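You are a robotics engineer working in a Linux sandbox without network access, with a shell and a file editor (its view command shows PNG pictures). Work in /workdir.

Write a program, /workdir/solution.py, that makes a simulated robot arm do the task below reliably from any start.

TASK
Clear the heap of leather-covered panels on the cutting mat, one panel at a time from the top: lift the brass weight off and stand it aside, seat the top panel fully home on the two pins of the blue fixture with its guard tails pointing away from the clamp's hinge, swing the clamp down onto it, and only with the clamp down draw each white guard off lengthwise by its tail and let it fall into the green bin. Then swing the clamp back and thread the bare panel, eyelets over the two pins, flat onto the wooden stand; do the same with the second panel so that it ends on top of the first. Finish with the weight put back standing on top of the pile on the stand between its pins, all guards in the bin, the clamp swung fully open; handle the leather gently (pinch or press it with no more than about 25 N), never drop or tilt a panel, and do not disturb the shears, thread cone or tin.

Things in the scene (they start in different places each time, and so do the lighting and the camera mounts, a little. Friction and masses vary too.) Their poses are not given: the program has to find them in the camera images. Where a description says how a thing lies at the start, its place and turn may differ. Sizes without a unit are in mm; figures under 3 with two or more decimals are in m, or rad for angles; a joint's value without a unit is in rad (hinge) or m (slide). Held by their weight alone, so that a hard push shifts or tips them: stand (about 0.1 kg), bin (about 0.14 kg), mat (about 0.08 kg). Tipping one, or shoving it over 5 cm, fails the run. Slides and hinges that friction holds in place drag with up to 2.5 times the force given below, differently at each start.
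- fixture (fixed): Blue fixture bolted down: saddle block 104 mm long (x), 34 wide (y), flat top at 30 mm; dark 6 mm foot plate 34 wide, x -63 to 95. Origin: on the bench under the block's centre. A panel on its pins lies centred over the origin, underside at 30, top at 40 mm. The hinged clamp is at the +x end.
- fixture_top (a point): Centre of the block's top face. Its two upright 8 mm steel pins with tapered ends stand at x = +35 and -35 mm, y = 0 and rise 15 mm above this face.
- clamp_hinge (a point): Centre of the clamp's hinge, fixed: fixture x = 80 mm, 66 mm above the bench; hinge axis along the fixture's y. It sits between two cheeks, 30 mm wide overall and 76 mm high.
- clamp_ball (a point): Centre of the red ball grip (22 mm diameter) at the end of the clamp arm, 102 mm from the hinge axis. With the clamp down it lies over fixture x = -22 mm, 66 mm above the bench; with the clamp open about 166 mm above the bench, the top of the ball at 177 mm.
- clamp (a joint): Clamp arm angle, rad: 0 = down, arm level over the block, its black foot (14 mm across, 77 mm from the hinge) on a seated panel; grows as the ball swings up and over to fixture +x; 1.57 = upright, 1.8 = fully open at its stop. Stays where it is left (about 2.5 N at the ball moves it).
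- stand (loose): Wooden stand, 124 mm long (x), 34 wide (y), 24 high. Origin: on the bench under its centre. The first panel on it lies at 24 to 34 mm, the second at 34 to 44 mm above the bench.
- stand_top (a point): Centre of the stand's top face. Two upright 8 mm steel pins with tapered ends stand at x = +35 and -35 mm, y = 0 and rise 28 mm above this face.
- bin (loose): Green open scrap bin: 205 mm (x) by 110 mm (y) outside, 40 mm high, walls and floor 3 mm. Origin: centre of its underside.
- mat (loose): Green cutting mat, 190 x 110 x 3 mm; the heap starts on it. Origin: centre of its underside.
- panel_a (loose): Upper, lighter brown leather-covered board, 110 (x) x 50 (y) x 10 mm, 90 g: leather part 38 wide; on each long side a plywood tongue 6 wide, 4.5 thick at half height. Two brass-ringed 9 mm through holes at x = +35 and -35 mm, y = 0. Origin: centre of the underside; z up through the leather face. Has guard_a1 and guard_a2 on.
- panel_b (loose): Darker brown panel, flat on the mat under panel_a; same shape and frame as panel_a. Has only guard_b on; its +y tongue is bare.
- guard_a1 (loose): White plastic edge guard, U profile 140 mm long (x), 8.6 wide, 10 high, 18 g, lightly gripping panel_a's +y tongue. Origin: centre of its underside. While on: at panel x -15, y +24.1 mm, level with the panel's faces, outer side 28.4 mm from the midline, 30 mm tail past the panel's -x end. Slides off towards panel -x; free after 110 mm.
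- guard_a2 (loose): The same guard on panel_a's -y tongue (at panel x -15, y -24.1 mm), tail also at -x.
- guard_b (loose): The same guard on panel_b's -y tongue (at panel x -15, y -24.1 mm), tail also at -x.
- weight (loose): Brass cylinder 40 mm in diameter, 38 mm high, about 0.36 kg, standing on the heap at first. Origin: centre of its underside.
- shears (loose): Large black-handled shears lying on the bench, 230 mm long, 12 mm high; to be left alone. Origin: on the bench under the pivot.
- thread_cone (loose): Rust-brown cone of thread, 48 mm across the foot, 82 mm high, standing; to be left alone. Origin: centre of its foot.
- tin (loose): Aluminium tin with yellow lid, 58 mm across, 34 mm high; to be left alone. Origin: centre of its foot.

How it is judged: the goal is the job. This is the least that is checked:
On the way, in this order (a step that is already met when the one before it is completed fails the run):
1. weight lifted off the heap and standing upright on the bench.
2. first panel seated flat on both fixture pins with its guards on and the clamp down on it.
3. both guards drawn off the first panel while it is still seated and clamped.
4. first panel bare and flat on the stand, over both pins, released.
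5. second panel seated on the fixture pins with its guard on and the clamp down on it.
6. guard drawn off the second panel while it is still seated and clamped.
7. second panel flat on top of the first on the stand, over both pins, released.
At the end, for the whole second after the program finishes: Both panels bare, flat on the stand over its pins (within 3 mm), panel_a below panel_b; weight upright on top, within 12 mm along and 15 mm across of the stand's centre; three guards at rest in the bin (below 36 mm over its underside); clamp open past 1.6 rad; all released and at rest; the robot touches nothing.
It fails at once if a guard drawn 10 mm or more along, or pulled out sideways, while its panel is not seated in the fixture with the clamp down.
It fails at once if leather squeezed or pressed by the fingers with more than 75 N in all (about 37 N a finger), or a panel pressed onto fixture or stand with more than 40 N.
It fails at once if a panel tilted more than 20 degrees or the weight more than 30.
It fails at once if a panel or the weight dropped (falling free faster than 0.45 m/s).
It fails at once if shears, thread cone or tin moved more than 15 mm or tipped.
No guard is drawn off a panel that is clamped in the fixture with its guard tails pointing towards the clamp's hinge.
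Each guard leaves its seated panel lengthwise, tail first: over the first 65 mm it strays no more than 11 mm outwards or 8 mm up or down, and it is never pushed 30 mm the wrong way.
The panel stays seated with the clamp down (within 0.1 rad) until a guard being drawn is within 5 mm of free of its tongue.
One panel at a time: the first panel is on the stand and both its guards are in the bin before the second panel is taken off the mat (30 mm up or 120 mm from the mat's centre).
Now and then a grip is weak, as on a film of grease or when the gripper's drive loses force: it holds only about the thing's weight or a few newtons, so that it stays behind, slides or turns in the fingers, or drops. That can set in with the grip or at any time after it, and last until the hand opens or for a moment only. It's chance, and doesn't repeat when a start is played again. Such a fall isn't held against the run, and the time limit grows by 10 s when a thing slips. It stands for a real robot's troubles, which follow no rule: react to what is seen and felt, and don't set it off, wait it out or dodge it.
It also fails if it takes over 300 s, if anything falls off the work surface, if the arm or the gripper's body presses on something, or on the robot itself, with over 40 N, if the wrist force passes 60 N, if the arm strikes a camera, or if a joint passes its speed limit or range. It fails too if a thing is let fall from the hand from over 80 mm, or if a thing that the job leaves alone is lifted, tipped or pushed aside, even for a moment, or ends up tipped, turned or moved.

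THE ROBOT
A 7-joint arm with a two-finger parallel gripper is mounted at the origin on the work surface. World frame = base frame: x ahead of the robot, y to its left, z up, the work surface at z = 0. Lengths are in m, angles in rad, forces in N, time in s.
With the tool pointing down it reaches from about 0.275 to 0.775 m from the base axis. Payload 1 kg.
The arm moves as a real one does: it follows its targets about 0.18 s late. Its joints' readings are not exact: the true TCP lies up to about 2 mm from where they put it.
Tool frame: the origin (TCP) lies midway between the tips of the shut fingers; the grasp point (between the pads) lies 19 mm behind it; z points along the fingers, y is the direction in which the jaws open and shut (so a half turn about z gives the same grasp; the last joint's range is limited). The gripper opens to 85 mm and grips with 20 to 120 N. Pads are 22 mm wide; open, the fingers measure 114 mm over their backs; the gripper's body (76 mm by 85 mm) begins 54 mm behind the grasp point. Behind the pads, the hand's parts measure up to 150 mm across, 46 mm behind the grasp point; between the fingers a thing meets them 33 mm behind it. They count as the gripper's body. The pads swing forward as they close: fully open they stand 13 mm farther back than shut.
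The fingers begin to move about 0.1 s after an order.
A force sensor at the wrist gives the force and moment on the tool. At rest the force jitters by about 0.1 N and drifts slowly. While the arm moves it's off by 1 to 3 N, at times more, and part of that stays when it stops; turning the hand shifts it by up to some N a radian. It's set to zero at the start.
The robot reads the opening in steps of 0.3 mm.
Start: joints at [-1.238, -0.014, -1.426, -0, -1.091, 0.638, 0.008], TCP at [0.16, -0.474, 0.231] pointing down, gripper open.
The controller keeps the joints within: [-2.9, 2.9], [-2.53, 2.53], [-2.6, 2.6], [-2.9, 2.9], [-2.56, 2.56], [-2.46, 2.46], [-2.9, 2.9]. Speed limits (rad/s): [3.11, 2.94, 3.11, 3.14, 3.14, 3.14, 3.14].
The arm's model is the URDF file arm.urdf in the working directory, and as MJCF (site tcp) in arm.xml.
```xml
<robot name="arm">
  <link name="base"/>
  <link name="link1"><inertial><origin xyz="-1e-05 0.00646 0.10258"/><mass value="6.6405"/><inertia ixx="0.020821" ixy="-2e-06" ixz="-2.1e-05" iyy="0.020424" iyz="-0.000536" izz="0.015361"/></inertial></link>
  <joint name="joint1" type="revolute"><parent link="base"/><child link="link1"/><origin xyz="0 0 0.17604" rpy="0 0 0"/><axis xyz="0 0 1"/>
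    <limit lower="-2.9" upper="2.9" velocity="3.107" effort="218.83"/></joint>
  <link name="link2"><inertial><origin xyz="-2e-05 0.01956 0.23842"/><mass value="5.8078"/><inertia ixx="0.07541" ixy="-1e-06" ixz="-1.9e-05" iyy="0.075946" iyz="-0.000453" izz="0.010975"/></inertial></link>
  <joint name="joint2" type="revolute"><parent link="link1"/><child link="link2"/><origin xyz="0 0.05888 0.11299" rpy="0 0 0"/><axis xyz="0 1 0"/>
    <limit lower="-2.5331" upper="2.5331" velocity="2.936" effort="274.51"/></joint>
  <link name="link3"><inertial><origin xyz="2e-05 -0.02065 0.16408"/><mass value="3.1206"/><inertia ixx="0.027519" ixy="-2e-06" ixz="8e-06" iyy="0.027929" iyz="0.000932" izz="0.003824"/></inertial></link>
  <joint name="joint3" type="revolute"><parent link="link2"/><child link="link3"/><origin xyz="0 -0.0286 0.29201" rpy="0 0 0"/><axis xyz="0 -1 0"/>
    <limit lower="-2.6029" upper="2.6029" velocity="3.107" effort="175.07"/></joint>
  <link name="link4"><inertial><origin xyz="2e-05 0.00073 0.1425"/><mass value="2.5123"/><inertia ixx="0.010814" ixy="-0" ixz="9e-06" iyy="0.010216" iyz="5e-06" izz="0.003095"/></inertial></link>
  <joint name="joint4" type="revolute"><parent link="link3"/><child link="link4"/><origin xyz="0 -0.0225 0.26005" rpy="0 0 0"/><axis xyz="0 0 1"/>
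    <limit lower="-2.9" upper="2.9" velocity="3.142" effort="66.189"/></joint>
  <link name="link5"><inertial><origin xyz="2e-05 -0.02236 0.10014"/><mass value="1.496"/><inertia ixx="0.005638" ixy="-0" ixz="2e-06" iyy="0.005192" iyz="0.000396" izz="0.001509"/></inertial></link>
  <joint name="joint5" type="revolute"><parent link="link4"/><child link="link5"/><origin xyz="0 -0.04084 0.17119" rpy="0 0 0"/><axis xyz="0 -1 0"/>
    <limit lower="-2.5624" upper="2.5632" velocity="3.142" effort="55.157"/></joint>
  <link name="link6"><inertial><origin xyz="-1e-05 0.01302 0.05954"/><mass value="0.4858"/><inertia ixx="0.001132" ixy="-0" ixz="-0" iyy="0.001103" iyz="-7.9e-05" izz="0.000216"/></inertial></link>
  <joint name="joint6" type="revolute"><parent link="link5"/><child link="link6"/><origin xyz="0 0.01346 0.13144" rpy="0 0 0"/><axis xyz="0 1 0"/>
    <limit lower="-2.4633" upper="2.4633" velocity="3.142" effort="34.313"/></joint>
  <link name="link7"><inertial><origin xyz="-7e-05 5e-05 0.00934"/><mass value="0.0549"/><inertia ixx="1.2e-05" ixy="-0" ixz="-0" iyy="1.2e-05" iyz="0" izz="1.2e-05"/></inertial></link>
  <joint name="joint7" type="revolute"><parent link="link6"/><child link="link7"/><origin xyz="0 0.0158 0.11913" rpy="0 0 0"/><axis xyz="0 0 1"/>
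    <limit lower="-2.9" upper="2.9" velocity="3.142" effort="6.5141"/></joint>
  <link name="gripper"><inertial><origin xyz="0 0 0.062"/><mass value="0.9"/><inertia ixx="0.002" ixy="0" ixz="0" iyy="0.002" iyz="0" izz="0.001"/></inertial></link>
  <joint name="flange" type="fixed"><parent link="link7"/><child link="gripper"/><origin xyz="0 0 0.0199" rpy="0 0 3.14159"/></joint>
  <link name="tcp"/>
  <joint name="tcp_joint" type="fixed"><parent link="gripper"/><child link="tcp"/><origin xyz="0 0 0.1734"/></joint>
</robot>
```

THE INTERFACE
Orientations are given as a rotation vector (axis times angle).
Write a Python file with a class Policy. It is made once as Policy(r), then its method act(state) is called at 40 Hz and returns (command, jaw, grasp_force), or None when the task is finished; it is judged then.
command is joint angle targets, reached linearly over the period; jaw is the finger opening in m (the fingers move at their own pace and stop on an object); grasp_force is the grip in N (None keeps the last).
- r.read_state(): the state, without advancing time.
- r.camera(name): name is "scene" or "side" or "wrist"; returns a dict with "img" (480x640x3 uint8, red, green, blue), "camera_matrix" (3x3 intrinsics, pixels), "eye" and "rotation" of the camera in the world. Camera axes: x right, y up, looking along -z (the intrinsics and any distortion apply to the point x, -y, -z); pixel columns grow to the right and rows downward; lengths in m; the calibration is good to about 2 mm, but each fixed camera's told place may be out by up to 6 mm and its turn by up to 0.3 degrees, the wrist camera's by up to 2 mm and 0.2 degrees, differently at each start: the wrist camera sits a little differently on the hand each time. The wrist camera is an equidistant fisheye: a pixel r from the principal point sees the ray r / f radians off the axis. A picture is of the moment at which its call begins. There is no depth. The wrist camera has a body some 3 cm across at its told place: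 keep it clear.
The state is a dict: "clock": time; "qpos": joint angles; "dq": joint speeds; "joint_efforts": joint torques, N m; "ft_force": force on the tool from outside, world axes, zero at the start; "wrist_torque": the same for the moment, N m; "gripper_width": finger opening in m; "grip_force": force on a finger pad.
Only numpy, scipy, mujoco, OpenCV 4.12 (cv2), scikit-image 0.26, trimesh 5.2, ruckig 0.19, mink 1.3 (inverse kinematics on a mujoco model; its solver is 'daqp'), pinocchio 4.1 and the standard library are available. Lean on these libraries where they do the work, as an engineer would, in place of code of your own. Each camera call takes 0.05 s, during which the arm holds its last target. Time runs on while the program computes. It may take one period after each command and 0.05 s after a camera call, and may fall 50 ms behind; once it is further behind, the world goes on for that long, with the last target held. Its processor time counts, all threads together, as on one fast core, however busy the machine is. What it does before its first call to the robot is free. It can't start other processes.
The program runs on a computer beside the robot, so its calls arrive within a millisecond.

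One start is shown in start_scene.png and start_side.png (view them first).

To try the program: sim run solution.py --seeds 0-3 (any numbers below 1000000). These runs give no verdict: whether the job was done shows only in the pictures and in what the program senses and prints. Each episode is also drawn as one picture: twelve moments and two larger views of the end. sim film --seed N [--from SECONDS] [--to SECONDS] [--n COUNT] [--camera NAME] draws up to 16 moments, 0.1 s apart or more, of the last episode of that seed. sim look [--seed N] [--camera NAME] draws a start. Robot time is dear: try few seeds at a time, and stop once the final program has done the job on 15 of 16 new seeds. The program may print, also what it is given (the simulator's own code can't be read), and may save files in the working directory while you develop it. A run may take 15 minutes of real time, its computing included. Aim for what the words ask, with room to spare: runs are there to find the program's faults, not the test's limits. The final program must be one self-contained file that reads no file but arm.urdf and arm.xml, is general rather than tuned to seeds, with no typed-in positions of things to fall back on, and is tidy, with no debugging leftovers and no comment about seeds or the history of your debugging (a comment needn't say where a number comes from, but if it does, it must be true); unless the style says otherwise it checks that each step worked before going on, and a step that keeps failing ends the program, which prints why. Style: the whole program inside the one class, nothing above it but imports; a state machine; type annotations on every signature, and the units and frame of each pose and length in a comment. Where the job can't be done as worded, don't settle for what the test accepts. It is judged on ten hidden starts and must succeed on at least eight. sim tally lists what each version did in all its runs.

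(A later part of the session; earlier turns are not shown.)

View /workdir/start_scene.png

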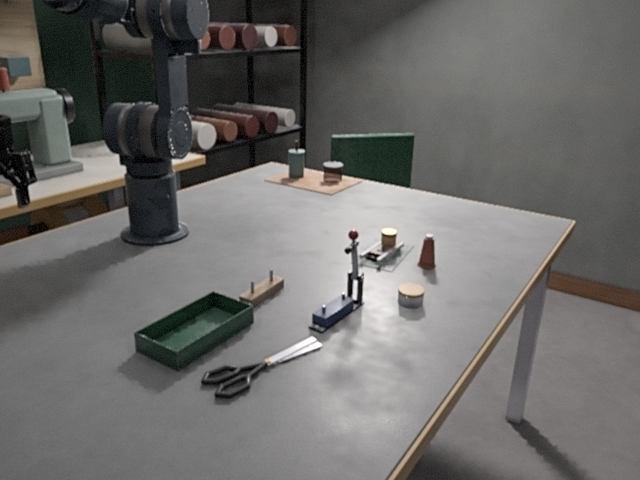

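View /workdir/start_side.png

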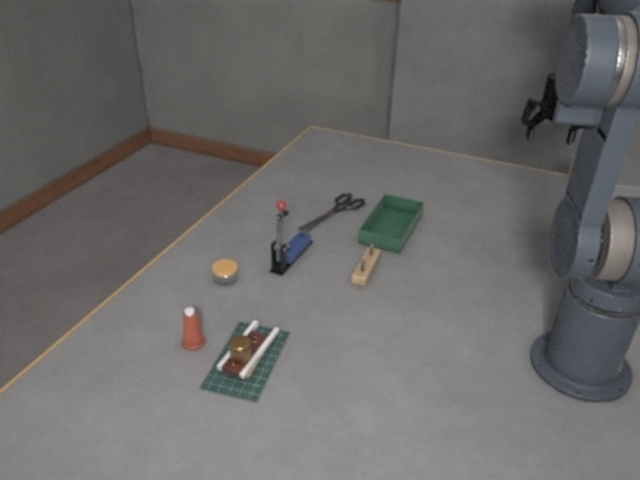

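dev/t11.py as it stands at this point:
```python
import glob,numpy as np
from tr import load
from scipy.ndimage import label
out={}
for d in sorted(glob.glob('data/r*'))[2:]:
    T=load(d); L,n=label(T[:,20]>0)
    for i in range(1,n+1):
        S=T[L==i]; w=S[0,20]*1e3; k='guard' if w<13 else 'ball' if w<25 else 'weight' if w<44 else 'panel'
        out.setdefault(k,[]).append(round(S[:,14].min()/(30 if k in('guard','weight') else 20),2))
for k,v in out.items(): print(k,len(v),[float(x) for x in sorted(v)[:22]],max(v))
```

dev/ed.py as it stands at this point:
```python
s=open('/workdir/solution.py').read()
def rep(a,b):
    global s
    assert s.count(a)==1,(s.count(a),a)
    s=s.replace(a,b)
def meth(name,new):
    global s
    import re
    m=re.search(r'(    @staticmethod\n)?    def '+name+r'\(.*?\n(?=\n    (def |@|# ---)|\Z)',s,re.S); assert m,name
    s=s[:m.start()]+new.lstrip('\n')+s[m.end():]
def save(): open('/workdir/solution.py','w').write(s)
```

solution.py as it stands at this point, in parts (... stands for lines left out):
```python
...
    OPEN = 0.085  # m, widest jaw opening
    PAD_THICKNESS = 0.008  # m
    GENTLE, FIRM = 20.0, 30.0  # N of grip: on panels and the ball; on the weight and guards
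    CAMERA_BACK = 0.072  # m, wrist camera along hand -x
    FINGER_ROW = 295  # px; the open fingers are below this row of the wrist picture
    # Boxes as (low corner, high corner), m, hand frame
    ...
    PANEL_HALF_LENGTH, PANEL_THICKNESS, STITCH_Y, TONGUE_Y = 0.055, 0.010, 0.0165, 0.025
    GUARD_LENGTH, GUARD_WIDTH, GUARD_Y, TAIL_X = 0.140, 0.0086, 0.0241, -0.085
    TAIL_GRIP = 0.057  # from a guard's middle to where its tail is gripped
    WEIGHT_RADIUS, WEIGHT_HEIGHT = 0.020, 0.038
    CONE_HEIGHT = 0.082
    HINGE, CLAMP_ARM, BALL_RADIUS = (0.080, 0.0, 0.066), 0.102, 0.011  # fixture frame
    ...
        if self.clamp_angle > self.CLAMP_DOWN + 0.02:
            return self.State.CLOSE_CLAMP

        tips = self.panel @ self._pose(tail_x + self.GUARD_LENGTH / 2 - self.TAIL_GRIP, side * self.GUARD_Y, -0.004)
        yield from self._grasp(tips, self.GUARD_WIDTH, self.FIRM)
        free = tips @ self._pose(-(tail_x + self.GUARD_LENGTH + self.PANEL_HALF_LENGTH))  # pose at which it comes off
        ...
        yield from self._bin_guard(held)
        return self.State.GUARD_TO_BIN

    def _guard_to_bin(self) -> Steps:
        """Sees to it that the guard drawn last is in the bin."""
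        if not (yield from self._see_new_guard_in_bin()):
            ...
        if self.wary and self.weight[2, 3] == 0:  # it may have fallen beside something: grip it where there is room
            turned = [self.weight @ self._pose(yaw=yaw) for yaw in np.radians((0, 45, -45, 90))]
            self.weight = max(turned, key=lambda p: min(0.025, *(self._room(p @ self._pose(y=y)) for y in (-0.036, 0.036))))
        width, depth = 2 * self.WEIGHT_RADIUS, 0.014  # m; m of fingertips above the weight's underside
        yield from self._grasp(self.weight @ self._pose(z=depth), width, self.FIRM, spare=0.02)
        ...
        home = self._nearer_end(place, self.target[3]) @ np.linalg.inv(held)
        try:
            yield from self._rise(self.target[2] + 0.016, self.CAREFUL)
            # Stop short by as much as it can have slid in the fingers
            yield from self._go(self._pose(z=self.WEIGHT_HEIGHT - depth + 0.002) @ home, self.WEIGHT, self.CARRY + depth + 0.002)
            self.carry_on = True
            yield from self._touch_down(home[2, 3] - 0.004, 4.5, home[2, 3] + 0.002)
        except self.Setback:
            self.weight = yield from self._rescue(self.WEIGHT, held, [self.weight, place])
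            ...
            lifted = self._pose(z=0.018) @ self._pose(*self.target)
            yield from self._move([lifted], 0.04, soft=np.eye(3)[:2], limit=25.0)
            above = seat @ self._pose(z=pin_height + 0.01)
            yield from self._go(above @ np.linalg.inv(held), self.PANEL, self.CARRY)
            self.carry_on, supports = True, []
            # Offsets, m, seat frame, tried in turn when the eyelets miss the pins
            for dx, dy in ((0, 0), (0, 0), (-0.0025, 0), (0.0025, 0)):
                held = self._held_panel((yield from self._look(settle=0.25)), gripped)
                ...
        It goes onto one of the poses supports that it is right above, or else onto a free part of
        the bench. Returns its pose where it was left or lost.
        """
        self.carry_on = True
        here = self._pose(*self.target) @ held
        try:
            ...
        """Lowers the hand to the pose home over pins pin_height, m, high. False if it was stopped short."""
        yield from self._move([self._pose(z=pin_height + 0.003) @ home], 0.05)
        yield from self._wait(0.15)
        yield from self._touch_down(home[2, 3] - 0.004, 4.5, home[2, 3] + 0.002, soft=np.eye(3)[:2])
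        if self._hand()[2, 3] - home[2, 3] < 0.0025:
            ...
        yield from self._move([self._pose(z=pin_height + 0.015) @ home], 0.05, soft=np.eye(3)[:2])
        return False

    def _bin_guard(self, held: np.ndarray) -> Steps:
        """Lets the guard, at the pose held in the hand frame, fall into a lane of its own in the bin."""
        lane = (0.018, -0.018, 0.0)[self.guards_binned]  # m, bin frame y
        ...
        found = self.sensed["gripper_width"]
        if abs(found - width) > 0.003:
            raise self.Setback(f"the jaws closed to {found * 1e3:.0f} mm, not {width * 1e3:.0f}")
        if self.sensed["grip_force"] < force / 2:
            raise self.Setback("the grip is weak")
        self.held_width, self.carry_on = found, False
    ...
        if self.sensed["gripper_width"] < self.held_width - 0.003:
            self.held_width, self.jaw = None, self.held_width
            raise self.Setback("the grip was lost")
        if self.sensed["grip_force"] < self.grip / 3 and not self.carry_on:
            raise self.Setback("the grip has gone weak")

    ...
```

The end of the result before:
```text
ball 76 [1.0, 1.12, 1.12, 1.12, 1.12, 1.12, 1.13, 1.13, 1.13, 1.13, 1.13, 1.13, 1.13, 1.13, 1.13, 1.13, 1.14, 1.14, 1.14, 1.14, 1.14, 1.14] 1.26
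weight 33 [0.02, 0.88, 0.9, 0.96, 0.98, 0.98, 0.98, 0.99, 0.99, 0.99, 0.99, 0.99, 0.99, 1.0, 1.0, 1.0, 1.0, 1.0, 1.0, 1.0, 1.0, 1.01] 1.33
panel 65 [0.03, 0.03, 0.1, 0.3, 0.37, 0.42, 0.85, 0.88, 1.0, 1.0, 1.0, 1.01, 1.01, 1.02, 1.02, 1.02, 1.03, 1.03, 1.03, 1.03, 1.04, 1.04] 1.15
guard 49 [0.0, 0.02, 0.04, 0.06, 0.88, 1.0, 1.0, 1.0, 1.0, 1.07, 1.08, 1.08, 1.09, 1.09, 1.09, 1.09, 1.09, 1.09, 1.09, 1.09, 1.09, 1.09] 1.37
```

```bash
cd /workdir; cat >> dev/t11.py <<'E'
for d in sorted(glob.glob('data/r*'))[2:]:
    T=load(d); L,n=label(T[:,20]>0)
    for i in range(1,n+1):
        S=T[L==i]; w=S[0,20]*1e3; F=30 if w<13 or 25<w<44 else 20
        if .8<S[:,14].min()/F<.97:
            j=S[:,14].argmin(); print(d,round(w),S[0,0].round(1),S[j,0].round(1),S[max(j-10,0):j+14:2,14].round(1),S[max(j-10,0):j+14:2,12].round(0))
E
python dev/t11.py | tail -n +5
```

```text
data/r222131341_15620 55 37.2 44.9 [24.1 22.7 18.7 19.2 18.6 17.6 19.5 19.2 18.5 20.4] [28. 27. 17. 14. 15. 11. 12. 10. 10.  7.]
data/r222800174_26032 39 144.1 144.3 [31.3 31.3 30.3 28.2 28.  27.  33.2 33.2 33.2 33.2 33.2 33.2] [20. 20.  2.  0. -2. -3. -4. -3. -3. -3. -3. -3.]
data/r222800391_26042 39 148.6 148.8 [29.2 29.2 29.2 29.2 29.6 30.7 30.7 30.7 30.7 30.7 30.7] [20. 20. 20. 20.  5. -4. -4. -4. -3. -3. -3.]
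data/r223475608_3678 39 39.7 39.9 [30.7 30.7 30.7 28.3 27.1 32.8 32.7 32.8 32.8 32.8 32.8] [23. 23. 23.  1. -1. -6. -5. -3. -3. -3. -3.]
data/r223475611_3682 8 56.7 57.4 [26.8 26.6 26.6 26.6 26.6 26.5 26.5 26.5 26.5 26.5 26.5 26.5] [ 1. -0. -0. -0. -1. -1. -1. -1. -1. -1. -1. -1.]
data/r224688663_20901 49 141.3 146.6 [17.6 17.7 17.7 17.8 17.8 17.  17.8 17.8 17.7 17.8 17.7 17.7] [2. 3. 2. 2. 2. 2. 2. 2. 2. 2. 2. 2.]
```

```bash
cd /workdir/dev; python - <<'E'
from ed import *
import ed
a=ed.s.index("        tips = self.panel @ self._pose(tail_x"); b=ed.s.index("    def _guard_to_bin")
ed.s=ed.s[:a]+'''        yield from self._pull_guard(side, tail_x)
        return self.State.GUARD_TO_BIN

'''+ed.s[b:]
rep("""    def _bin_guard(""",'''    def _pull_guard(self, side: int, tail_x: float) -> Steps:
        """Draws the guard on that side, whose tail ends at tail_x, m, panel frame, and takes it to the bin."""
        held = self._pose(self.TAIL_GRIP, 0, 0.004)  # pose of the guard, hand frame
        on = self.panel @ self._pose(self.TAIL_X + self.GUARD_LENGTH / 2, side * self.GUARD_Y) @ np.linalg.inv(held)

        def drawn(stroke: float, outwards: float = 0.0) -> np.ndarray:
            """Pose of the hand with the guard drawn by stroke, m, and moved outwards, m."""
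            return on @ self._pose(-stroke, side * outwards)

        begun, free = self.TAIL_X - tail_x, 2 * self.PANEL_HALF_LENGTH  # m of stroke
        # If there is room, far enough to free the guard even if it slides by a pad's width in the fingers
        strokes = np.arange(begun, free + 0.027, 0.002)
        gaps = np.minimum.accumulate([self._gap_to_bin(drawn(s), 0.013, 0.013) for s in strokes])  # m
        room = strokes[max(np.sum(gaps > 0.003) - 1, 0)]  # m of stroke
        stroke = max(room, self.LEAST_STROKE)

        yield from self._grasp(drawn(begun), self.GUARD_WIDTH, self.FIRM)
        self.guard = drawn(free) @ held
        try:
            yield from self._move([drawn(stroke)], self.CAREFUL, soft=on[:3, 1:3].T, limit=30.0)
            self.bin = self._pose(*(room - stroke) * on[:3, 0]) @ self.bin  # the fingers nudge it if they must
            if stroke < free + 0.01:
                print(f"The bin is in the way: after {stroke * 1e3:.0f} mm the guard is eased off sideways.")
                yield from self._move([drawn(stroke, 0.0095)], 0.02, soft=on[:3, 2:3].T, limit=30.0)
        except self.Setback:
            if self._distance(self._hand(), on) > free + 0.01:
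                self.guard = yield from self._rescue(self.GUARD, held)
            raise
        yield from self._bin_guard(held)

    def _bin_guard(''')
rep("    WEIGHT_RADIUS,","    LEAST_STROKE = 0.069  # that a guard is drawn lengthwise even with the bin in the way\n    WEIGHT_RADIUS,")
rep("""    CAMERA_BACK =""","""    WEAK = 0.85  # share of the grip ordered below which the pads' force counts as failing
    CAMERA_BACK =""")
rep("< force / 2:","< self.WEAK * force:")
rep("< self.grip / 3 and","< self.WEAK * self.grip and")
rep("""            yield from self._go(above @ np.linalg.inv(held), self.PANEL, self.CARRY)
            self.carry_on, supports = True, []
""","""            self.carry_on, supports = True, []  # from here on, the nearest safe place is the seat
            yield from self._go(above @ np.linalg.inv(held), self.PANEL, self.CARRY)
""")
rep("""            self.carry_on = True
            yield from self._touch_down(home[2, 3] - 0.004, 4.5,""","""            yield from self._touch_down(home[2, 3] - 0.004, 4.5,""")
rep("""            # Stop short by""","""            self.carry_on = True
            # Stop short by""")
save()
E
cd ..; sed -n 1,520p solution.py
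```

```text
from __future__ import annotations

import itertools
from collections import Counter, deque
from enum import Enum, auto
from typing import Any, Callable, Generator, NamedTuple, Sequence

import cv2
import mink
import mujoco
import numpy as np
import pinocchio
import ruckig
from scipy import ndimage
from scipy.optimize import least_squares
from scipy.spatial.transform import Rotation
from skimage.feature import peak_local_max


class Policy:
    """Takes the panels off the heap, strips their guards in the fixture and piles them on the stand.

    A state machine. Each state looks first and hands over to the next only when it sees its own
    work done; otherwise it acts and is entered again, which is also how it recovers from a slip.

    Units: m, rad, N and s throughout; px where pictures are indexed.
    A pose is a 4x4 matrix, in the world frame unless said otherwise; things have the frames of the
    task description. Coords are a pose as (x, y, z, yaw, pitch, roll), Euler angles ZYX.
    Hand frame: origin between the shut fingertips, z up the fingers, y along the jaws' travel,
    x away from the wrist camera. Holding a panel, it is parallel to the panel's frame.
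    """

    Steps = Generator[np.ndarray, None, Any]  # yields joint targets, rad, one per period

    class State(Enum):
        SURVEY = auto()
        CALIBRATE = auto()
        OPEN_CLAMP = auto()
        MEASURE_FIXTURE = auto()
        WEIGHT_ASIDE = auto()
        PANEL_TO_FIXTURE = auto()
        CLOSE_CLAMP = auto()
        DRAW_GUARD = auto()
        GUARD_TO_BIN = auto()
        PANEL_TO_STAND = auto()
        WEIGHT_ON_PILE = auto()
        DONE = auto()

    class Setback(Exception):
        """A step went wrong; its state is entered again."""

    class View(NamedTuple):
        image: np.ndarray  # RGB, scaled so that the bench is BENCH_GREY
        intrinsics: np.ndarray  # 3x3, px
        camera: np.ndarray  # pose; x right, y down, z along the line of sight
        hand: np.ndarray  # pose of the hand when the picture was taken

    class Load(NamedTuple):
        """A kind of thing that is carried; lengths in m."""
        low: tuple[float, float, float]  # corners of a box around it, hand frame
        high: tuple[float, float, float]
        half_length: float  # of the stretch of bench it needs to be put down on
        room: float  # needed on all sides of that stretch

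    # Robot
    PERIOD = 0.025  # s
    LEAD = 0.07  # s by which targets are sent early, against the arm's lag
    TRAVEL, CAREFUL, FEEL, CREEP = 0.45, 0.10, 0.014, 0.005  # m/s
    TURN_RADIUS = 0.22  # m of travel that one rad of turning is timed as
    WRIST_RANGE = 2.8  # rad either way that the last joint may use
    REACH = (0.29, 0.76)  # m from the base axis
    BUMP = 18.0  # N of unexpected force that stop a move
    YIELD_RATE, YIELD_BAND = 0.0003, 1.5  # m/s per N of side load, beyond this many N
    OPEN = 0.085  # m, widest jaw opening
    PAD_THICKNESS = 0.008  # m
    GENTLE, FIRM = 20.0, 30.0  # N of grip: on panels and the ball; on the weight and guards
    WEAK = 0.85  # share of the grip ordered below which the pads' force counts as failing
    CAMERA_BACK = 0.072  # m, wrist camera along hand -x
    FINGER_ROW = 295  # px; the open fingers are below this row of the wrist picture
    # Boxes as (low corner, high corner), m, hand frame
    HAND_BOXES = (((-0.02, -0.06, 0.0), (0.02, 0.06, 0.06)),
                  ((-0.043, -0.076, 0.05), (0.043, 0.076, 0.4)),
                  ((-0.09, -0.03, 0.12), (-0.04, 0.03, 0.4)))
    PANEL = Load((-0.085, -0.03, -0.005), (0.06, 0.03, 0.01), 0.045, 0.058)
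    GUARD = Load((-0.015, -0.006, -0.005), (0.15, 0.006, 0.015), 0.06, 0.035)
    WEIGHT = Load((-0.02, -0.02, -0.015), (0.02, 0.02, 0.03), 0.0, 0.065)
    # Heights above the bench, m
    CARRY = 0.068  # underside of a load; clears the bin and the stand's pins
    HOVER = 0.10  # empty fingertips; clears everything but the clamp
    OVER_CLAMP = 0.20  # fingertips; clears the open clamp
    SURVEY_HEIGHT = 0.26  # fingertips

    # Things; lengths in m, each in its own thing's frame
    FIXTURE_HALF, FIXTURE_TOP, FIXTURE_PIN_TOP = (0.052, 0.017), 0.030, 0.045
    STAND_HALF, STAND_TOP, STAND_PIN_TOP = (0.062, 0.017), 0.024, 0.052
    BIN_HALF, BIN_TOP = (0.1025, 0.055), 0.040
    MAT_HALF, MAT_TOP = (0.095, 0.055), 0.003
    PIN_X, PIN_TIP_RADIUS, EYELET_RADIUS, EYELET_TOP = 0.035, 0.0028, 0.0067, 0.0107
    PANEL_HALF_LENGTH, PANEL_THICKNESS, STITCH_Y, TONGUE_Y = 0.055, 0.010, 0.0165, 0.025
    GUARD_LENGTH, GUARD_WIDTH, GUARD_Y, TAIL_X = 0.140, 0.0086, 0.0241, -0.085
    TAIL_GRIP = 0.057  # from a guard's middle to where its tail is gripped
    LEAST_STROKE = 0.069  # that a guard is drawn lengthwise even with the bin in the way
    WEIGHT_RADIUS, WEIGHT_HEIGHT = 0.020, 0.038
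    CONE_HEIGHT = 0.082
    HINGE, CLAMP_ARM, BALL_RADIUS = (0.080, 0.0, 0.066), 0.102, 0.011  # fixture frame
    CLAMP_DOWN, CLAMP_STOP = 0.045, 1.8  # rad: counts as down below this; fully open
    GUARDS_AT_START = ((1, -1), (-1,))  # per panel, top first: signs of the y sides with a guard

    # Vision
    BENCH_GREY = 120.0
    MAP_CELL = 0.004  # m, side of a cell of the bench map
    PITCHES = (0.0, 0.1, -0.1, 0.2, -0.2, 0.3, -0.3)  # rad, at which a panel is looked for
    BLUE, WARM, BRASS, RED, GREEN, DARK, BRIGHT = range(7)  # indices into _tints

    MAX_PITCH_IN_HAND = 0.14  # rad that are made up for by leaning the hand; more and the panel is taken anew
    MAX_ENTRIES = 7  # times one state may be entered for one panel or guard

    def __init__(self, r: Any) -> None:
        self.robot = r
        model = mujoco.MjModel.from_xml_path("arm.xml")
        self.commanded, self.measured = mink.Configuration(model), mink.Configuration(model)
        self.reach_task = mink.FrameTask("tcp", "site", position_cost=1.0, orientation_cost=0.5)
        self.posture_task = mink.PostureTask(model, cost=[0, 1e-3, 1e-3, 1e-3, 1e-3, 1e-3, 0])
        self.joint_limits = [mink.ConfigurationLimit(model, min_distance_from_limits=0.04)]
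        self.hand_in_tcp = np.diag([-1.0, 1.0, -1.0, 1.0])  # pose, TCP frame
        self.camera_shift = np.zeros(3)  # m, hand frame: true less told place of the wrist camera

        self.sensed: dict[str, Any] = {}
        self.forces: deque[np.ndarray] = deque(maxlen=6)  # N, world frame, latest readings
        self.target = np.zeros(6)  # coords of the hand, as commanded
        self.jaw, self.grip = self.OPEN, self.GENTLE  # m, N
        self.wary = False  # whether what is grasped next may have strayed, or lie against something
        self.carry_on = False  # whether a weakening grip is no reason to break off the present move
        self.held_width: float | None = None  # m; None while the hand is empty

        # Poses as last seen; the survey fills them in
        self.fixture = self.stand = self.bin = self.heap = self.cone = np.eye(4)
        self.weight = self.weight_spot = self.panel = self.guard = self.pile = np.eye(4)
        self.map_points = np.zeros((0, 0, 3))  # m, world frame, centres of the map's cells
        self.clearance = np.zeros((0, 0))  # m from each cell to the nearest thing on the bench
        self.clamp_angle: float | None = None  # rad
        self.fixture_measured = False
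        self.panels_done = 0
        self.guards_on = list(self.GUARDS_AT_START[0])  # of the panel in work
        self.guards_binned = 0
        self.white_in_bin = 0.0  # m^2 of guard showing in the bin
        self.steps = self._machine()

    def act(self, state: dict[str, Any]) -> tuple[np.ndarray, float, float] | None:
        self.sensed = state
        self.forces.append(np.array(state["ft_force"]))
        joints = next(self.steps, None)
        return None if joints is None else (joints, self.jaw, self.grip)

    # ------------------------------------------------------------------ state machine

    def _machine(self) -> Steps:
        """Runs the states until the job is done or one of them keeps failing."""
        S = self.State
        handlers = {
            S.SURVEY: self._survey, S.CALIBRATE: self._calibrate, S.OPEN_CLAMP: self._open_clamp,
            S.MEASURE_FIXTURE: self._measure_fixture, S.WEIGHT_ASIDE: self._weight_aside,
            S.PANEL_TO_FIXTURE: self._panel_to_fixture, S.CLOSE_CLAMP: self._close_clamp,
            S.DRAW_GUARD: self._draw_guard, S.GUARD_TO_BIN: self._guard_to_bin,
            S.PANEL_TO_STAND: self._panel_to_stand, S.WEIGHT_ON_PILE: self._weight_on_pile,
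        }
        self.commanded.update(np.array(self.sensed["qpos"]))
        self.posture_task.set_target_from_configuration(self.commanded)
        self.target = self._within_wrist_range(self._coords(self._hand()))
        state, entries, reason = S.SURVEY, Counter(), "its result was never seen"
        while state is not S.DONE:
            step = (state, self.panels_done, self.guards_binned)
            entries[step] += 1
            if entries[step] > self.MAX_ENTRIES:
                print(f"Giving up: {state.name} keeps failing: {reason}.")
                return
            self.wary = entries[step] > 1 or state is S.GUARD_TO_BIN
            try:
                state = yield from handlers[state]()
                reason = "its result was never seen"
            except self.Setback as setback:
                reason = str(setback)
                print(f"{self.sensed['clock']:.1f} s, {state.name}: {reason}.")
                yield from self._back_off()
        print(f"Job done after {self.sensed['clock']:.0f} s.")

    def _survey(self) -> Steps:
        """Sweeps the wrist camera over the bench within reach and finds everything roughly."""
        middle = float(np.mean(self.REACH))  # m from the base axis
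        views = []
        for bearing in (-0.55, -0.08, 0.38, 0.85):  # rad, world frame
            x, y = middle * np.cos(bearing), middle * np.sin(bearing)
            yield from self._move([self._pose(x, y, self.SURVEY_HEIGHT, np.pi / 2 + bearing / 3)])
            views.append((yield from self._look(settle=0.15)))
        self._read_map(views)
        return self.State.CALIBRATE

    def _calibrate(self) -> Steps:
        """Finds the wrist camera's true place and the fingertips' true height, using the stand.

        The camera's sideways error changes sign when the hand is turned half round.
        """
        seen = []
        for turn in (np.pi, 0.0):
            yield from self._go(self.stand @ self._pose(yaw=turn) @ self._pose(0.03, 0, 0.095))
            view = yield from self._look()
            seen.append(self._fit_stand(view, height_sigma=0.005))
        error = (seen[1][:3, 3] - seen[0][:3, 3]) / 2  # m, world frame
        error[2] = (seen[1][2, 3] + seen[0][2, 3]) / 2
        self.camera_shift -= view.hand[:3, :3].T @ error
        self.stand = self._pose(*-error) @ seen[1]

        self.jaw = 0.0
        yield from self._move([self.stand @ self._pose(z=0.07), self.stand @ self._pose(z=0.0285)], 0.15)
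        if not (yield from self._touch_down(self.STAND_TOP - 0.006)):
            raise self.Setback("the stand was not felt where it was seen")
        excess = self._hand()[2, 3] - self.STAND_TOP  # m by which the fingertips read too high
        self.hand_in_tcp = self.hand_in_tcp @ self._pose(z=-excess)
        self.target[2] -= excess
        yield from self._rise(0.07)
        self.jaw = self.OPEN
        return self.State.OPEN_CLAMP

    def _open_clamp(self) -> Steps:
        yield from self._see_clamp()
        if self.clamp_angle < self.CLAMP_STOP - 0.08:
            yield from self._swing_clamp(self.CLAMP_STOP)
            return self.State.OPEN_CLAMP
        return self.State.PANEL_TO_STAND if self.fixture_measured else self.State.MEASURE_FIXTURE

    def _measure_fixture(self) -> Steps:
        """Measures the pins from where the hand will be when it brings a panel; the bin too if it is close."""
        self.jaw = self.OPEN
        yield from self._go(self.fixture @ self._pose(-0.005, 0, 0.07))
        self.fixture = self._fit_fixture((yield from self._look()), pins=True)
        if self._gap_to_bin(self.fixture @ self._pose(-0.09), 0.14, 0.045) < 0.02:
            yield from self._see_bin()
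        self.fixture_measured = True
        return self.State.WEIGHT_ASIDE

    def _weight_aside(self) -> Steps:
        yield from self._see_weight()
        if self._distance(self.weight, self.weight_spot) < 0.02:
            self.panel = self.heap @ self._pose(z=self.MAT_TOP + self.PANEL_THICKNESS)
            return self.State.PANEL_TO_FIXTURE
        yield from self._shift_weight(self.weight_spot)
        return self.State.WEIGHT_ASIDE

    def _panel_to_fixture(self) -> Steps:
        seat = self.fixture @ self._pose(z=self.FIXTURE_TOP)
        yield from self._see_panel()
        if self._is_home(self.panel, seat):
            self.panel = self._levelled(self.panel, [self.FIXTURE_TOP])
            return self.State.CLOSE_CLAMP
        yield from self._shift_panel(seat, self.FIXTURE_PIN_TOP - self.FIXTURE_TOP)
        return self.State.PANEL_TO_FIXTURE

    def _close_clamp(self) -> Steps:
        yield from self._see_clamp()
        if self.clamp_angle < self.CLAMP_DOWN:
            return self.State.DRAW_GUARD
        yield from self._swing_clamp(0.0)
        return self.State.CLOSE_CLAMP

    def _draw_guard(self) -> Steps:
        """Draws the next guard off by its tail, from wherever along the tongue it now is."""
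        self.jaw = self.OPEN
        yield from self._go(self.panel @ self._pose(-0.05, 0, 0.07))
        view = yield from self._look(settle=0.25)
        guarded = self._guarded_sides(view, self.panel)
        if not self.guards_on:
            if guarded:
                raise self.Setback("a guard is still on the panel")
            return self.State.OPEN_CLAMP
        side = self.guards_on[0]
        tail_x = self._find_tail(view, side)  # m, panel frame
        if tail_x is None:
            if side in guarded:
                raise self.Setback("the guard's tail is not seen")
            return self.State.GUARD_TO_BIN
        self.clamp_angle = self._find_clamp_angle(view)
        if self.clamp_angle > self.CLAMP_DOWN + 0.02:
            return self.State.CLOSE_CLAMP

        yield from self._pull_guard(side, tail_x)
        return self.State.GUARD_TO_BIN

    def _guard_to_bin(self) -> Steps:
        """Sees to it that the guard drawn last is in the bin."""
        if not (yield from self._see_new_guard_in_bin()):
            yield from self._fetch_guard()
            return self.State.GUARD_TO_BIN
        self.guards_on.pop(0)
        self.guards_binned += 1
        return self.State.DRAW_GUARD

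    def _panel_to_stand(self) -> Steps:
        if self._distance(self.panel, self.stand) > 0.03:
            yield from self._see_pile()
        yield from self._see_panel()
        seat = self._nearer_end(self.pile, self._coords(self.panel)[3])
        if not self._is_home(self.panel, seat):
            yield from self._shift_panel(seat, self.STAND_PIN_TOP - seat[2, 3])
            return self.State.PANEL_TO_STAND
        self.pile = self._levelled(self.panel, [seat[2, 3]]) @ self._pose(z=self.PANEL_THICKNESS)
        self.panels_done += 1
        if self.panels_done == len(self.GUARDS_AT_START):
            return self.State.WEIGHT_ON_PILE
        self.guards_on = list(self.GUARDS_AT_START[self.panels_done])
        self.panel = self.heap @ self._pose(z=self.MAT_TOP)
        return self.State.PANEL_TO_FIXTURE

    def _weight_on_pile(self) -> Steps:
        yield from self._see_weight()
        if self._distance(self.weight, self.pile) < 0.006:
            return self.State.DONE
        yield from self._shift_weight(self.pile)
        return self.State.WEIGHT_ON_PILE

    # ------------------------------------------------------------------ handling

    def _swing_clamp(self, goal: float) -> Steps:
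        """Takes the ball and leads it along its arc to the stop at the clamp angle goal, rad."""
        def arc(start: float, end: float, speed: float) -> tuple[np.ndarray, np.ndarray]:
            """Path of the hand between two angles, rad, at speed, m/s, and the directions across it."""
            angles = start + (end - start) * self._timing(abs(end - start) * self.CLAMP_ARM, speed, gently=True)
            path = np.tile(self.target, (len(angles), 1))
            path[:, :3] += np.array([self._ball(a) - self._ball(start) for a in angles]) @ self.fixture[:3, :3].T
            return path, np.array([(self.fixture @ self._pose(pitch=a))[:3, :2].T for a in angles])

        angle, way = self.clamp_angle, np.sign(goal - self.clamp_angle)
        hold = self.fixture @ self._pose(*self._ball(angle) - (0, 0, 0.011))
        yield from self._grasp(hold, 2 * self.BALL_RADIUS, self.GENTLE, spare=0.03)
        self.clamp_angle = None
        near = goal - way * min(0.02, abs(goal - angle))  # rad
        if not (yield from self._follow(*arc(angle, near, 0.1), 35.0)):
            raise self.Setback("the clamp is stuck")
        yield from self._wait(0.1)
        forward = way * (self.fixture @ self._pose(pitch=goal))[:3, 2]  # the way the ball goes, world frame
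        yield from self._follow(*arc(near, goal + way * 0.08, 0.01), 6.0, along=-forward)
        self.clamp_angle = goal
        yield from self._release(0.03)

    def _shift_weight(self, place: np.ndarray) -> Steps:
        """Carries the weight from where it was last seen and stands it at the pose place."""
        if self.wary and self.weight[2, 3] == 0:  # it may have fallen beside something: grip it where there is room
            turned = [self.weight @ self._pose(yaw=yaw) for yaw in np.radians((0, 45, -45, 90))]
            self.weight = max(turned, key=lambda p: min(0.025, *(self._room(p @ self._pose(y=y)) for y in (-0.036, 0.036))))
        width, depth = 2 * self.WEIGHT_RADIUS, 0.014  # m; m of fingertips above the weight's underside
        yield from self._grasp(self.weight @ self._pose(z=depth), width, self.FIRM, spare=0.02)
        held = self._pose(z=self._tip_retreat(width) - depth)  # pose of the weight, hand frame
        home = self._nearer_end(place, self.target[3]) @ np.linalg.inv(held)
        try:
            yield from self._rise(self.target[2] + 0.016, self.CAREFUL)
            self.carry_on = True
            # Stop short by as much as it can have slid in the fingers
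            yield from self._go(self._pose(z=self.WEIGHT_HEIGHT - depth + 0.002) @ home, self.WEIGHT, self.CARRY + depth + 0.002)
            yield from self._touch_down(home[2, 3] - 0.004, 4.5, home[2, 3] + 0.002)
        except self.Setback:
            self.weight = yield from self._rescue(self.WEIGHT, held, [self.weight, place])
            raise
        self.weight = home @ held
        yield from self._release(0.02)

    def _shift_panel(self, seat: np.ndarray, pin_height: float) -> Steps:
        """Carries the panel to the pose seat, threading it over pins that rise pin_height, m, there."""
        edge = {s: self.GUARD_Y + self.GUARD_WIDTH / 2 - 0.0005 if s in self.guards_on else self.TONGUE_Y
                for s in (1, -1)}  # m from the panel's midline, a guard's play taken up
        width = edge[1] + edge[-1]  # m
        overhung = abs(self.panel[2, 3] - self.FIXTURE_TOP) < 0.003  # the fingers can reach below it
        # Pose of the fingertips, panel frame: at the centre of mass, clear of what the panel lies on
        tips = self._pose(-0.002 * len(self.guards_on), (edge[1] - edge[-1]) / 2, -0.001 if overhung else 0.0012)
        yield from self._grasp(self.panel @ tips, width, self.GENTLE)
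        held = gripped = self._pose(z=self._tip_retreat(width)) @ np.linalg.inv(tips)  # pose of the panel, hand frame
        supports = [self.panel]
        try:
            lifted = self._pose(z=0.018) @ self._pose(*self.target)
            yield from self._move([lifted], 0.04, soft=np.eye(3)[:2], limit=25.0)
            above = seat @ self._pose(z=pin_height + 0.01)
            self.carry_on, supports = True, []  # from here on, the nearest safe place is the seat
            yield from self._go(above @ np.linalg.inv(held), self.PANEL, self.CARRY)
            # Offsets, m, seat frame, tried in turn when the eyelets miss the pins
            for dx, dy in ((0, 0), (0, 0), (-0.0025, 0), (0.0025, 0)):
                held = self._held_panel((yield from self._look(settle=0.25)), gripped)
                if abs(self._coords(held)[4]) > self.MAX_PITCH_IN_HAND:
                    raise self.Setback("the panel has turned in the fingers")
                if (yield from self._thread(seat @ self._pose(dx, dy) @ np.linalg.inv(held), pin_height)):
                    break
            else:
                raise self.Setback("the panel does not go over the pins")
        except self.Setback:
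            self.panel = yield from self._rescue(self.PANEL, held, supports)
            raise
        self.panel = seat
        yield from self._release()

    def _rescue(self, load: Load, held: np.ndarray, supports: Sequence[np.ndarray] = ()) -> Steps:
        """After a setback, lowers the load, at the pose held in the hand frame, if it is still there.

        It goes onto one of the poses supports that it is right above, or else onto a free part of
        the bench. Returns its pose where it was left or lost.
        """
        self.carry_on = True
        here = self._pose(*self.target) @ held
        try:
            yield from self._wait(0.1)
            if self.held_width is not None:
                beneath = [self._nearer_end(p, self.target[3]) for p in supports if self._distance(p, here) < 0.004]
                spot = beneath[0] if beneath else self._free_spot([here], load)
                home = spot @ np.linalg.inv(held)
                if not beneath:
                    yield from self._go(self._pose(z=0.025) @ home, load, self.CARRY)
                elif self.target[2] > home[2, 3] + 0.02:
                    yield from self._move([self._pose(z=0.02) @ home], self.CAREFUL)
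                yield from self._touch_down(home[2, 3] - 0.001, 4.5, home[2, 3] + 0.004)
        except self.Setback as setback:
            print(f"{self.sensed['clock']:.1f} s, while putting it down: {setback}.")
        return self._hand() @ held

    def _thread(self, home: np.ndarray, pin_height: float) -> Steps:
        """Lowers the hand to the pose home over pins pin_height, m, high. False if it was stopped short."""
        yield from self._move([self._pose(z=pin_height + 0.003) @ home], 0.05)
        yield from self._wait(0.15)
        yield from self._touch_down(home[2, 3] - 0.004, 4.5, home[2, 3] + 0.002, soft=np.eye(3)[:2])
        if self._hand()[2, 3] - home[2, 3] < 0.0025:
            return True
        print(f"{self.sensed['clock']:.1f} s: the panel caught on a pin.")
        # Well clear, as friction in the joints takes up the first few mm of a retreat
        yield from self._move([self._pose(z=pin_height + 0.015) @ home], 0.05, soft=np.eye(3)[:2])
        return False

    def _pull_guard(self, side: int, tail_x: float) -> Steps:
        """Draws the guard on that side, whose tail ends at tail_x, m, panel frame, and takes it to the bin."""
        held = self._pose(self.TAIL_GRIP, 0, 0.004)  # pose of the guard, hand frame
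        on = self.panel @ self._pose(self.TAIL_X + self.GUARD_LENGTH / 2, side * self.GUARD_Y) @ np.linalg.inv(held)

        def drawn(stroke: float, outwards: float = 0.0) -> np.ndarray:
            """Pose of the hand with the guard drawn by stroke, m, and moved outwards, m."""
            return on @ self._pose(-stroke, side * outwards)

        begun, free = self.TAIL_X - tail_x, 2 * self.PANEL_HALF_LENGTH  # m of stroke
        # If there is room, far enough to free the guard even if it slides by a pad's width in the fingers
        strokes = np.arange(begun, free + 0.027, 0.002)
        gaps = np.minimum.accumulate([self._gap_to_bin(drawn(s), 0.013, 0.013) for s in strokes])  # m
        room = strokes[max(np.sum(gaps > 0.003) - 1, 0)]  # m of stroke
        stroke = max(room, self.LEAST_STROKE)

        yield from self._grasp(drawn(begun), self.GUARD_WIDTH, self.FIRM)
        self.guard = drawn(free) @ held
        try:
            yield from self._move([drawn(stroke)], self.CAREFUL, soft=on[:3, 1:3].T, limit=30.0)
            self.bin = self._pose(*(room - stroke) * on[:3, 0]) @ self.bin  # the fingers nudge it if they must
            if stroke < free + 0.01:
                print(f"The bin is in the way: after {stroke * 1e3:.0f} mm the guard is eased off sideways.")
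                yield from self._move([drawn(stroke, 0.0095)], 0.02, soft=on[:3, 2:3].T, limit=30.0)
        except self.Setback:
            if self._distance(self._hand(), on) > free + 0.01:
                self.guard = yield from self._rescue(self.GUARD, held)
            raise
        yield from self._bin_guard(held)

    def _bin_guard(self, held: np.ndarray) -> Steps:
        """Lets the guard, at the pose held in the hand frame, fall into a lane of its own in the bin."""
        lane = (0.018, -0.018, 0.0)[self.guards_binned]  # m, bin frame y
        drop = self._nearer_end(self.bin @ self._pose(0, lane, 0.022), self.target[3]) @ np.linalg.inv(held)
        try:
            yield from self._go(self._pose(z=0.04) @ drop, self.GUARD, self.CARRY + 0.004)
            self.carry_on = True
            yield from self._move([drop], 0.15, limit=6.0, expected=True)
        except self.Setback:
            self.guard = yield from self._rescue(self.GUARD, held)
            raise
        self.guard = drop @ held
        yield from self._release()

    def _fetch_guard(self) -> Steps:
        """Picks a fallen guard up where there is most room beside it and takes it to the bin."""
        yield from self._see_guard()
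        options = [self._pose(x) for x in np.linspace(-0.055, 0.055, 11)]  # poses of the fingertips, guard frame
        tips = max(options, key=lambda p: min(self._room(self.guard @ p), 0.035) - abs(p[0, 3]) / 20)
        tips[2, 3] = max(0.0015 - (self.guard @ tips)[2, 3], 0.0)  # clear of the bench
        yield from self._grasp(self.guard @ tips, self.GUARD_WIDTH + 0.0007, self.FIRM)
        yield from self._bin_guard(np.linalg.inv(tips))

    def _grasp(self, pose: np.ndarray, width: float, force: float, spare: float = 0.013) -> Steps:
        """Grips a thing width, m, wide with force, N, so that the fingertips end up at pose.

        The jaws come down spare, m, wider than the thing; narrower and slower next to the bin's wall.
        """
        pose = pose @ self._pose(z=-self._tip_retreat(width))
        tight = pose[2, 3] < self.BIN_TOP and self._gap_to_bin(pose, 0.011, (width + spare) / 2 + self.PAD_THICKNESS) < 0.005
        spare = 0.007 if tight else spare
        self.jaw, self.grip = width + spare, force
        yield from self._go(pose @ self._pose(z=0.045))
        yield from self._await_jaws()
        yield from self._move([pose], 0.02 if self.wary or tight else self.CAREFUL, limit=6.0)
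        yield from self._wait(0.15)
        self.jaw = 0.0
        closing = 0.38 + spare / 0.14  # s
        yield from self._follow(np.tile(self.target, (round(closing / self.PERIOD), 1)), pose[:3, 1:3].T, 30.0)
        found = self.sensed["gripper_width"]
        if abs(found - width) > 0.003:
            raise self.Setback(f"the jaws closed to {found * 1e3:.0f} mm, not {width * 1e3:.0f}")
        if self.sensed["grip_force"] < self.WEAK * force:
            raise self.Setback("the grip is weak")
        self.held_width, self.carry_on = found, False

    def _release(self, spare: float = 0.013) -> Steps:
        """Opens the jaws by spare, m, and draws the hand up."""
        self.held_width = None
        self.jaw = min(self.sensed["gripper_width"] + spare, self.OPEN)
        yield from self._await_jaws()
        yield from self._rise(self.target[2] + 0.045, 0.25)

    def _back_off(self) -> Steps:
        """After a setback: opens the jaws and draws the hand clear."""
        self.jaw = min(max(self.sensed["gripper_width"], self.held_width or self.jaw) + 0.013, self.OPEN)
        self.held_width = None
        yield from self._await_jaws()
        lifted = self._pose(z=0.045) @ self._pose(*self.target)
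```

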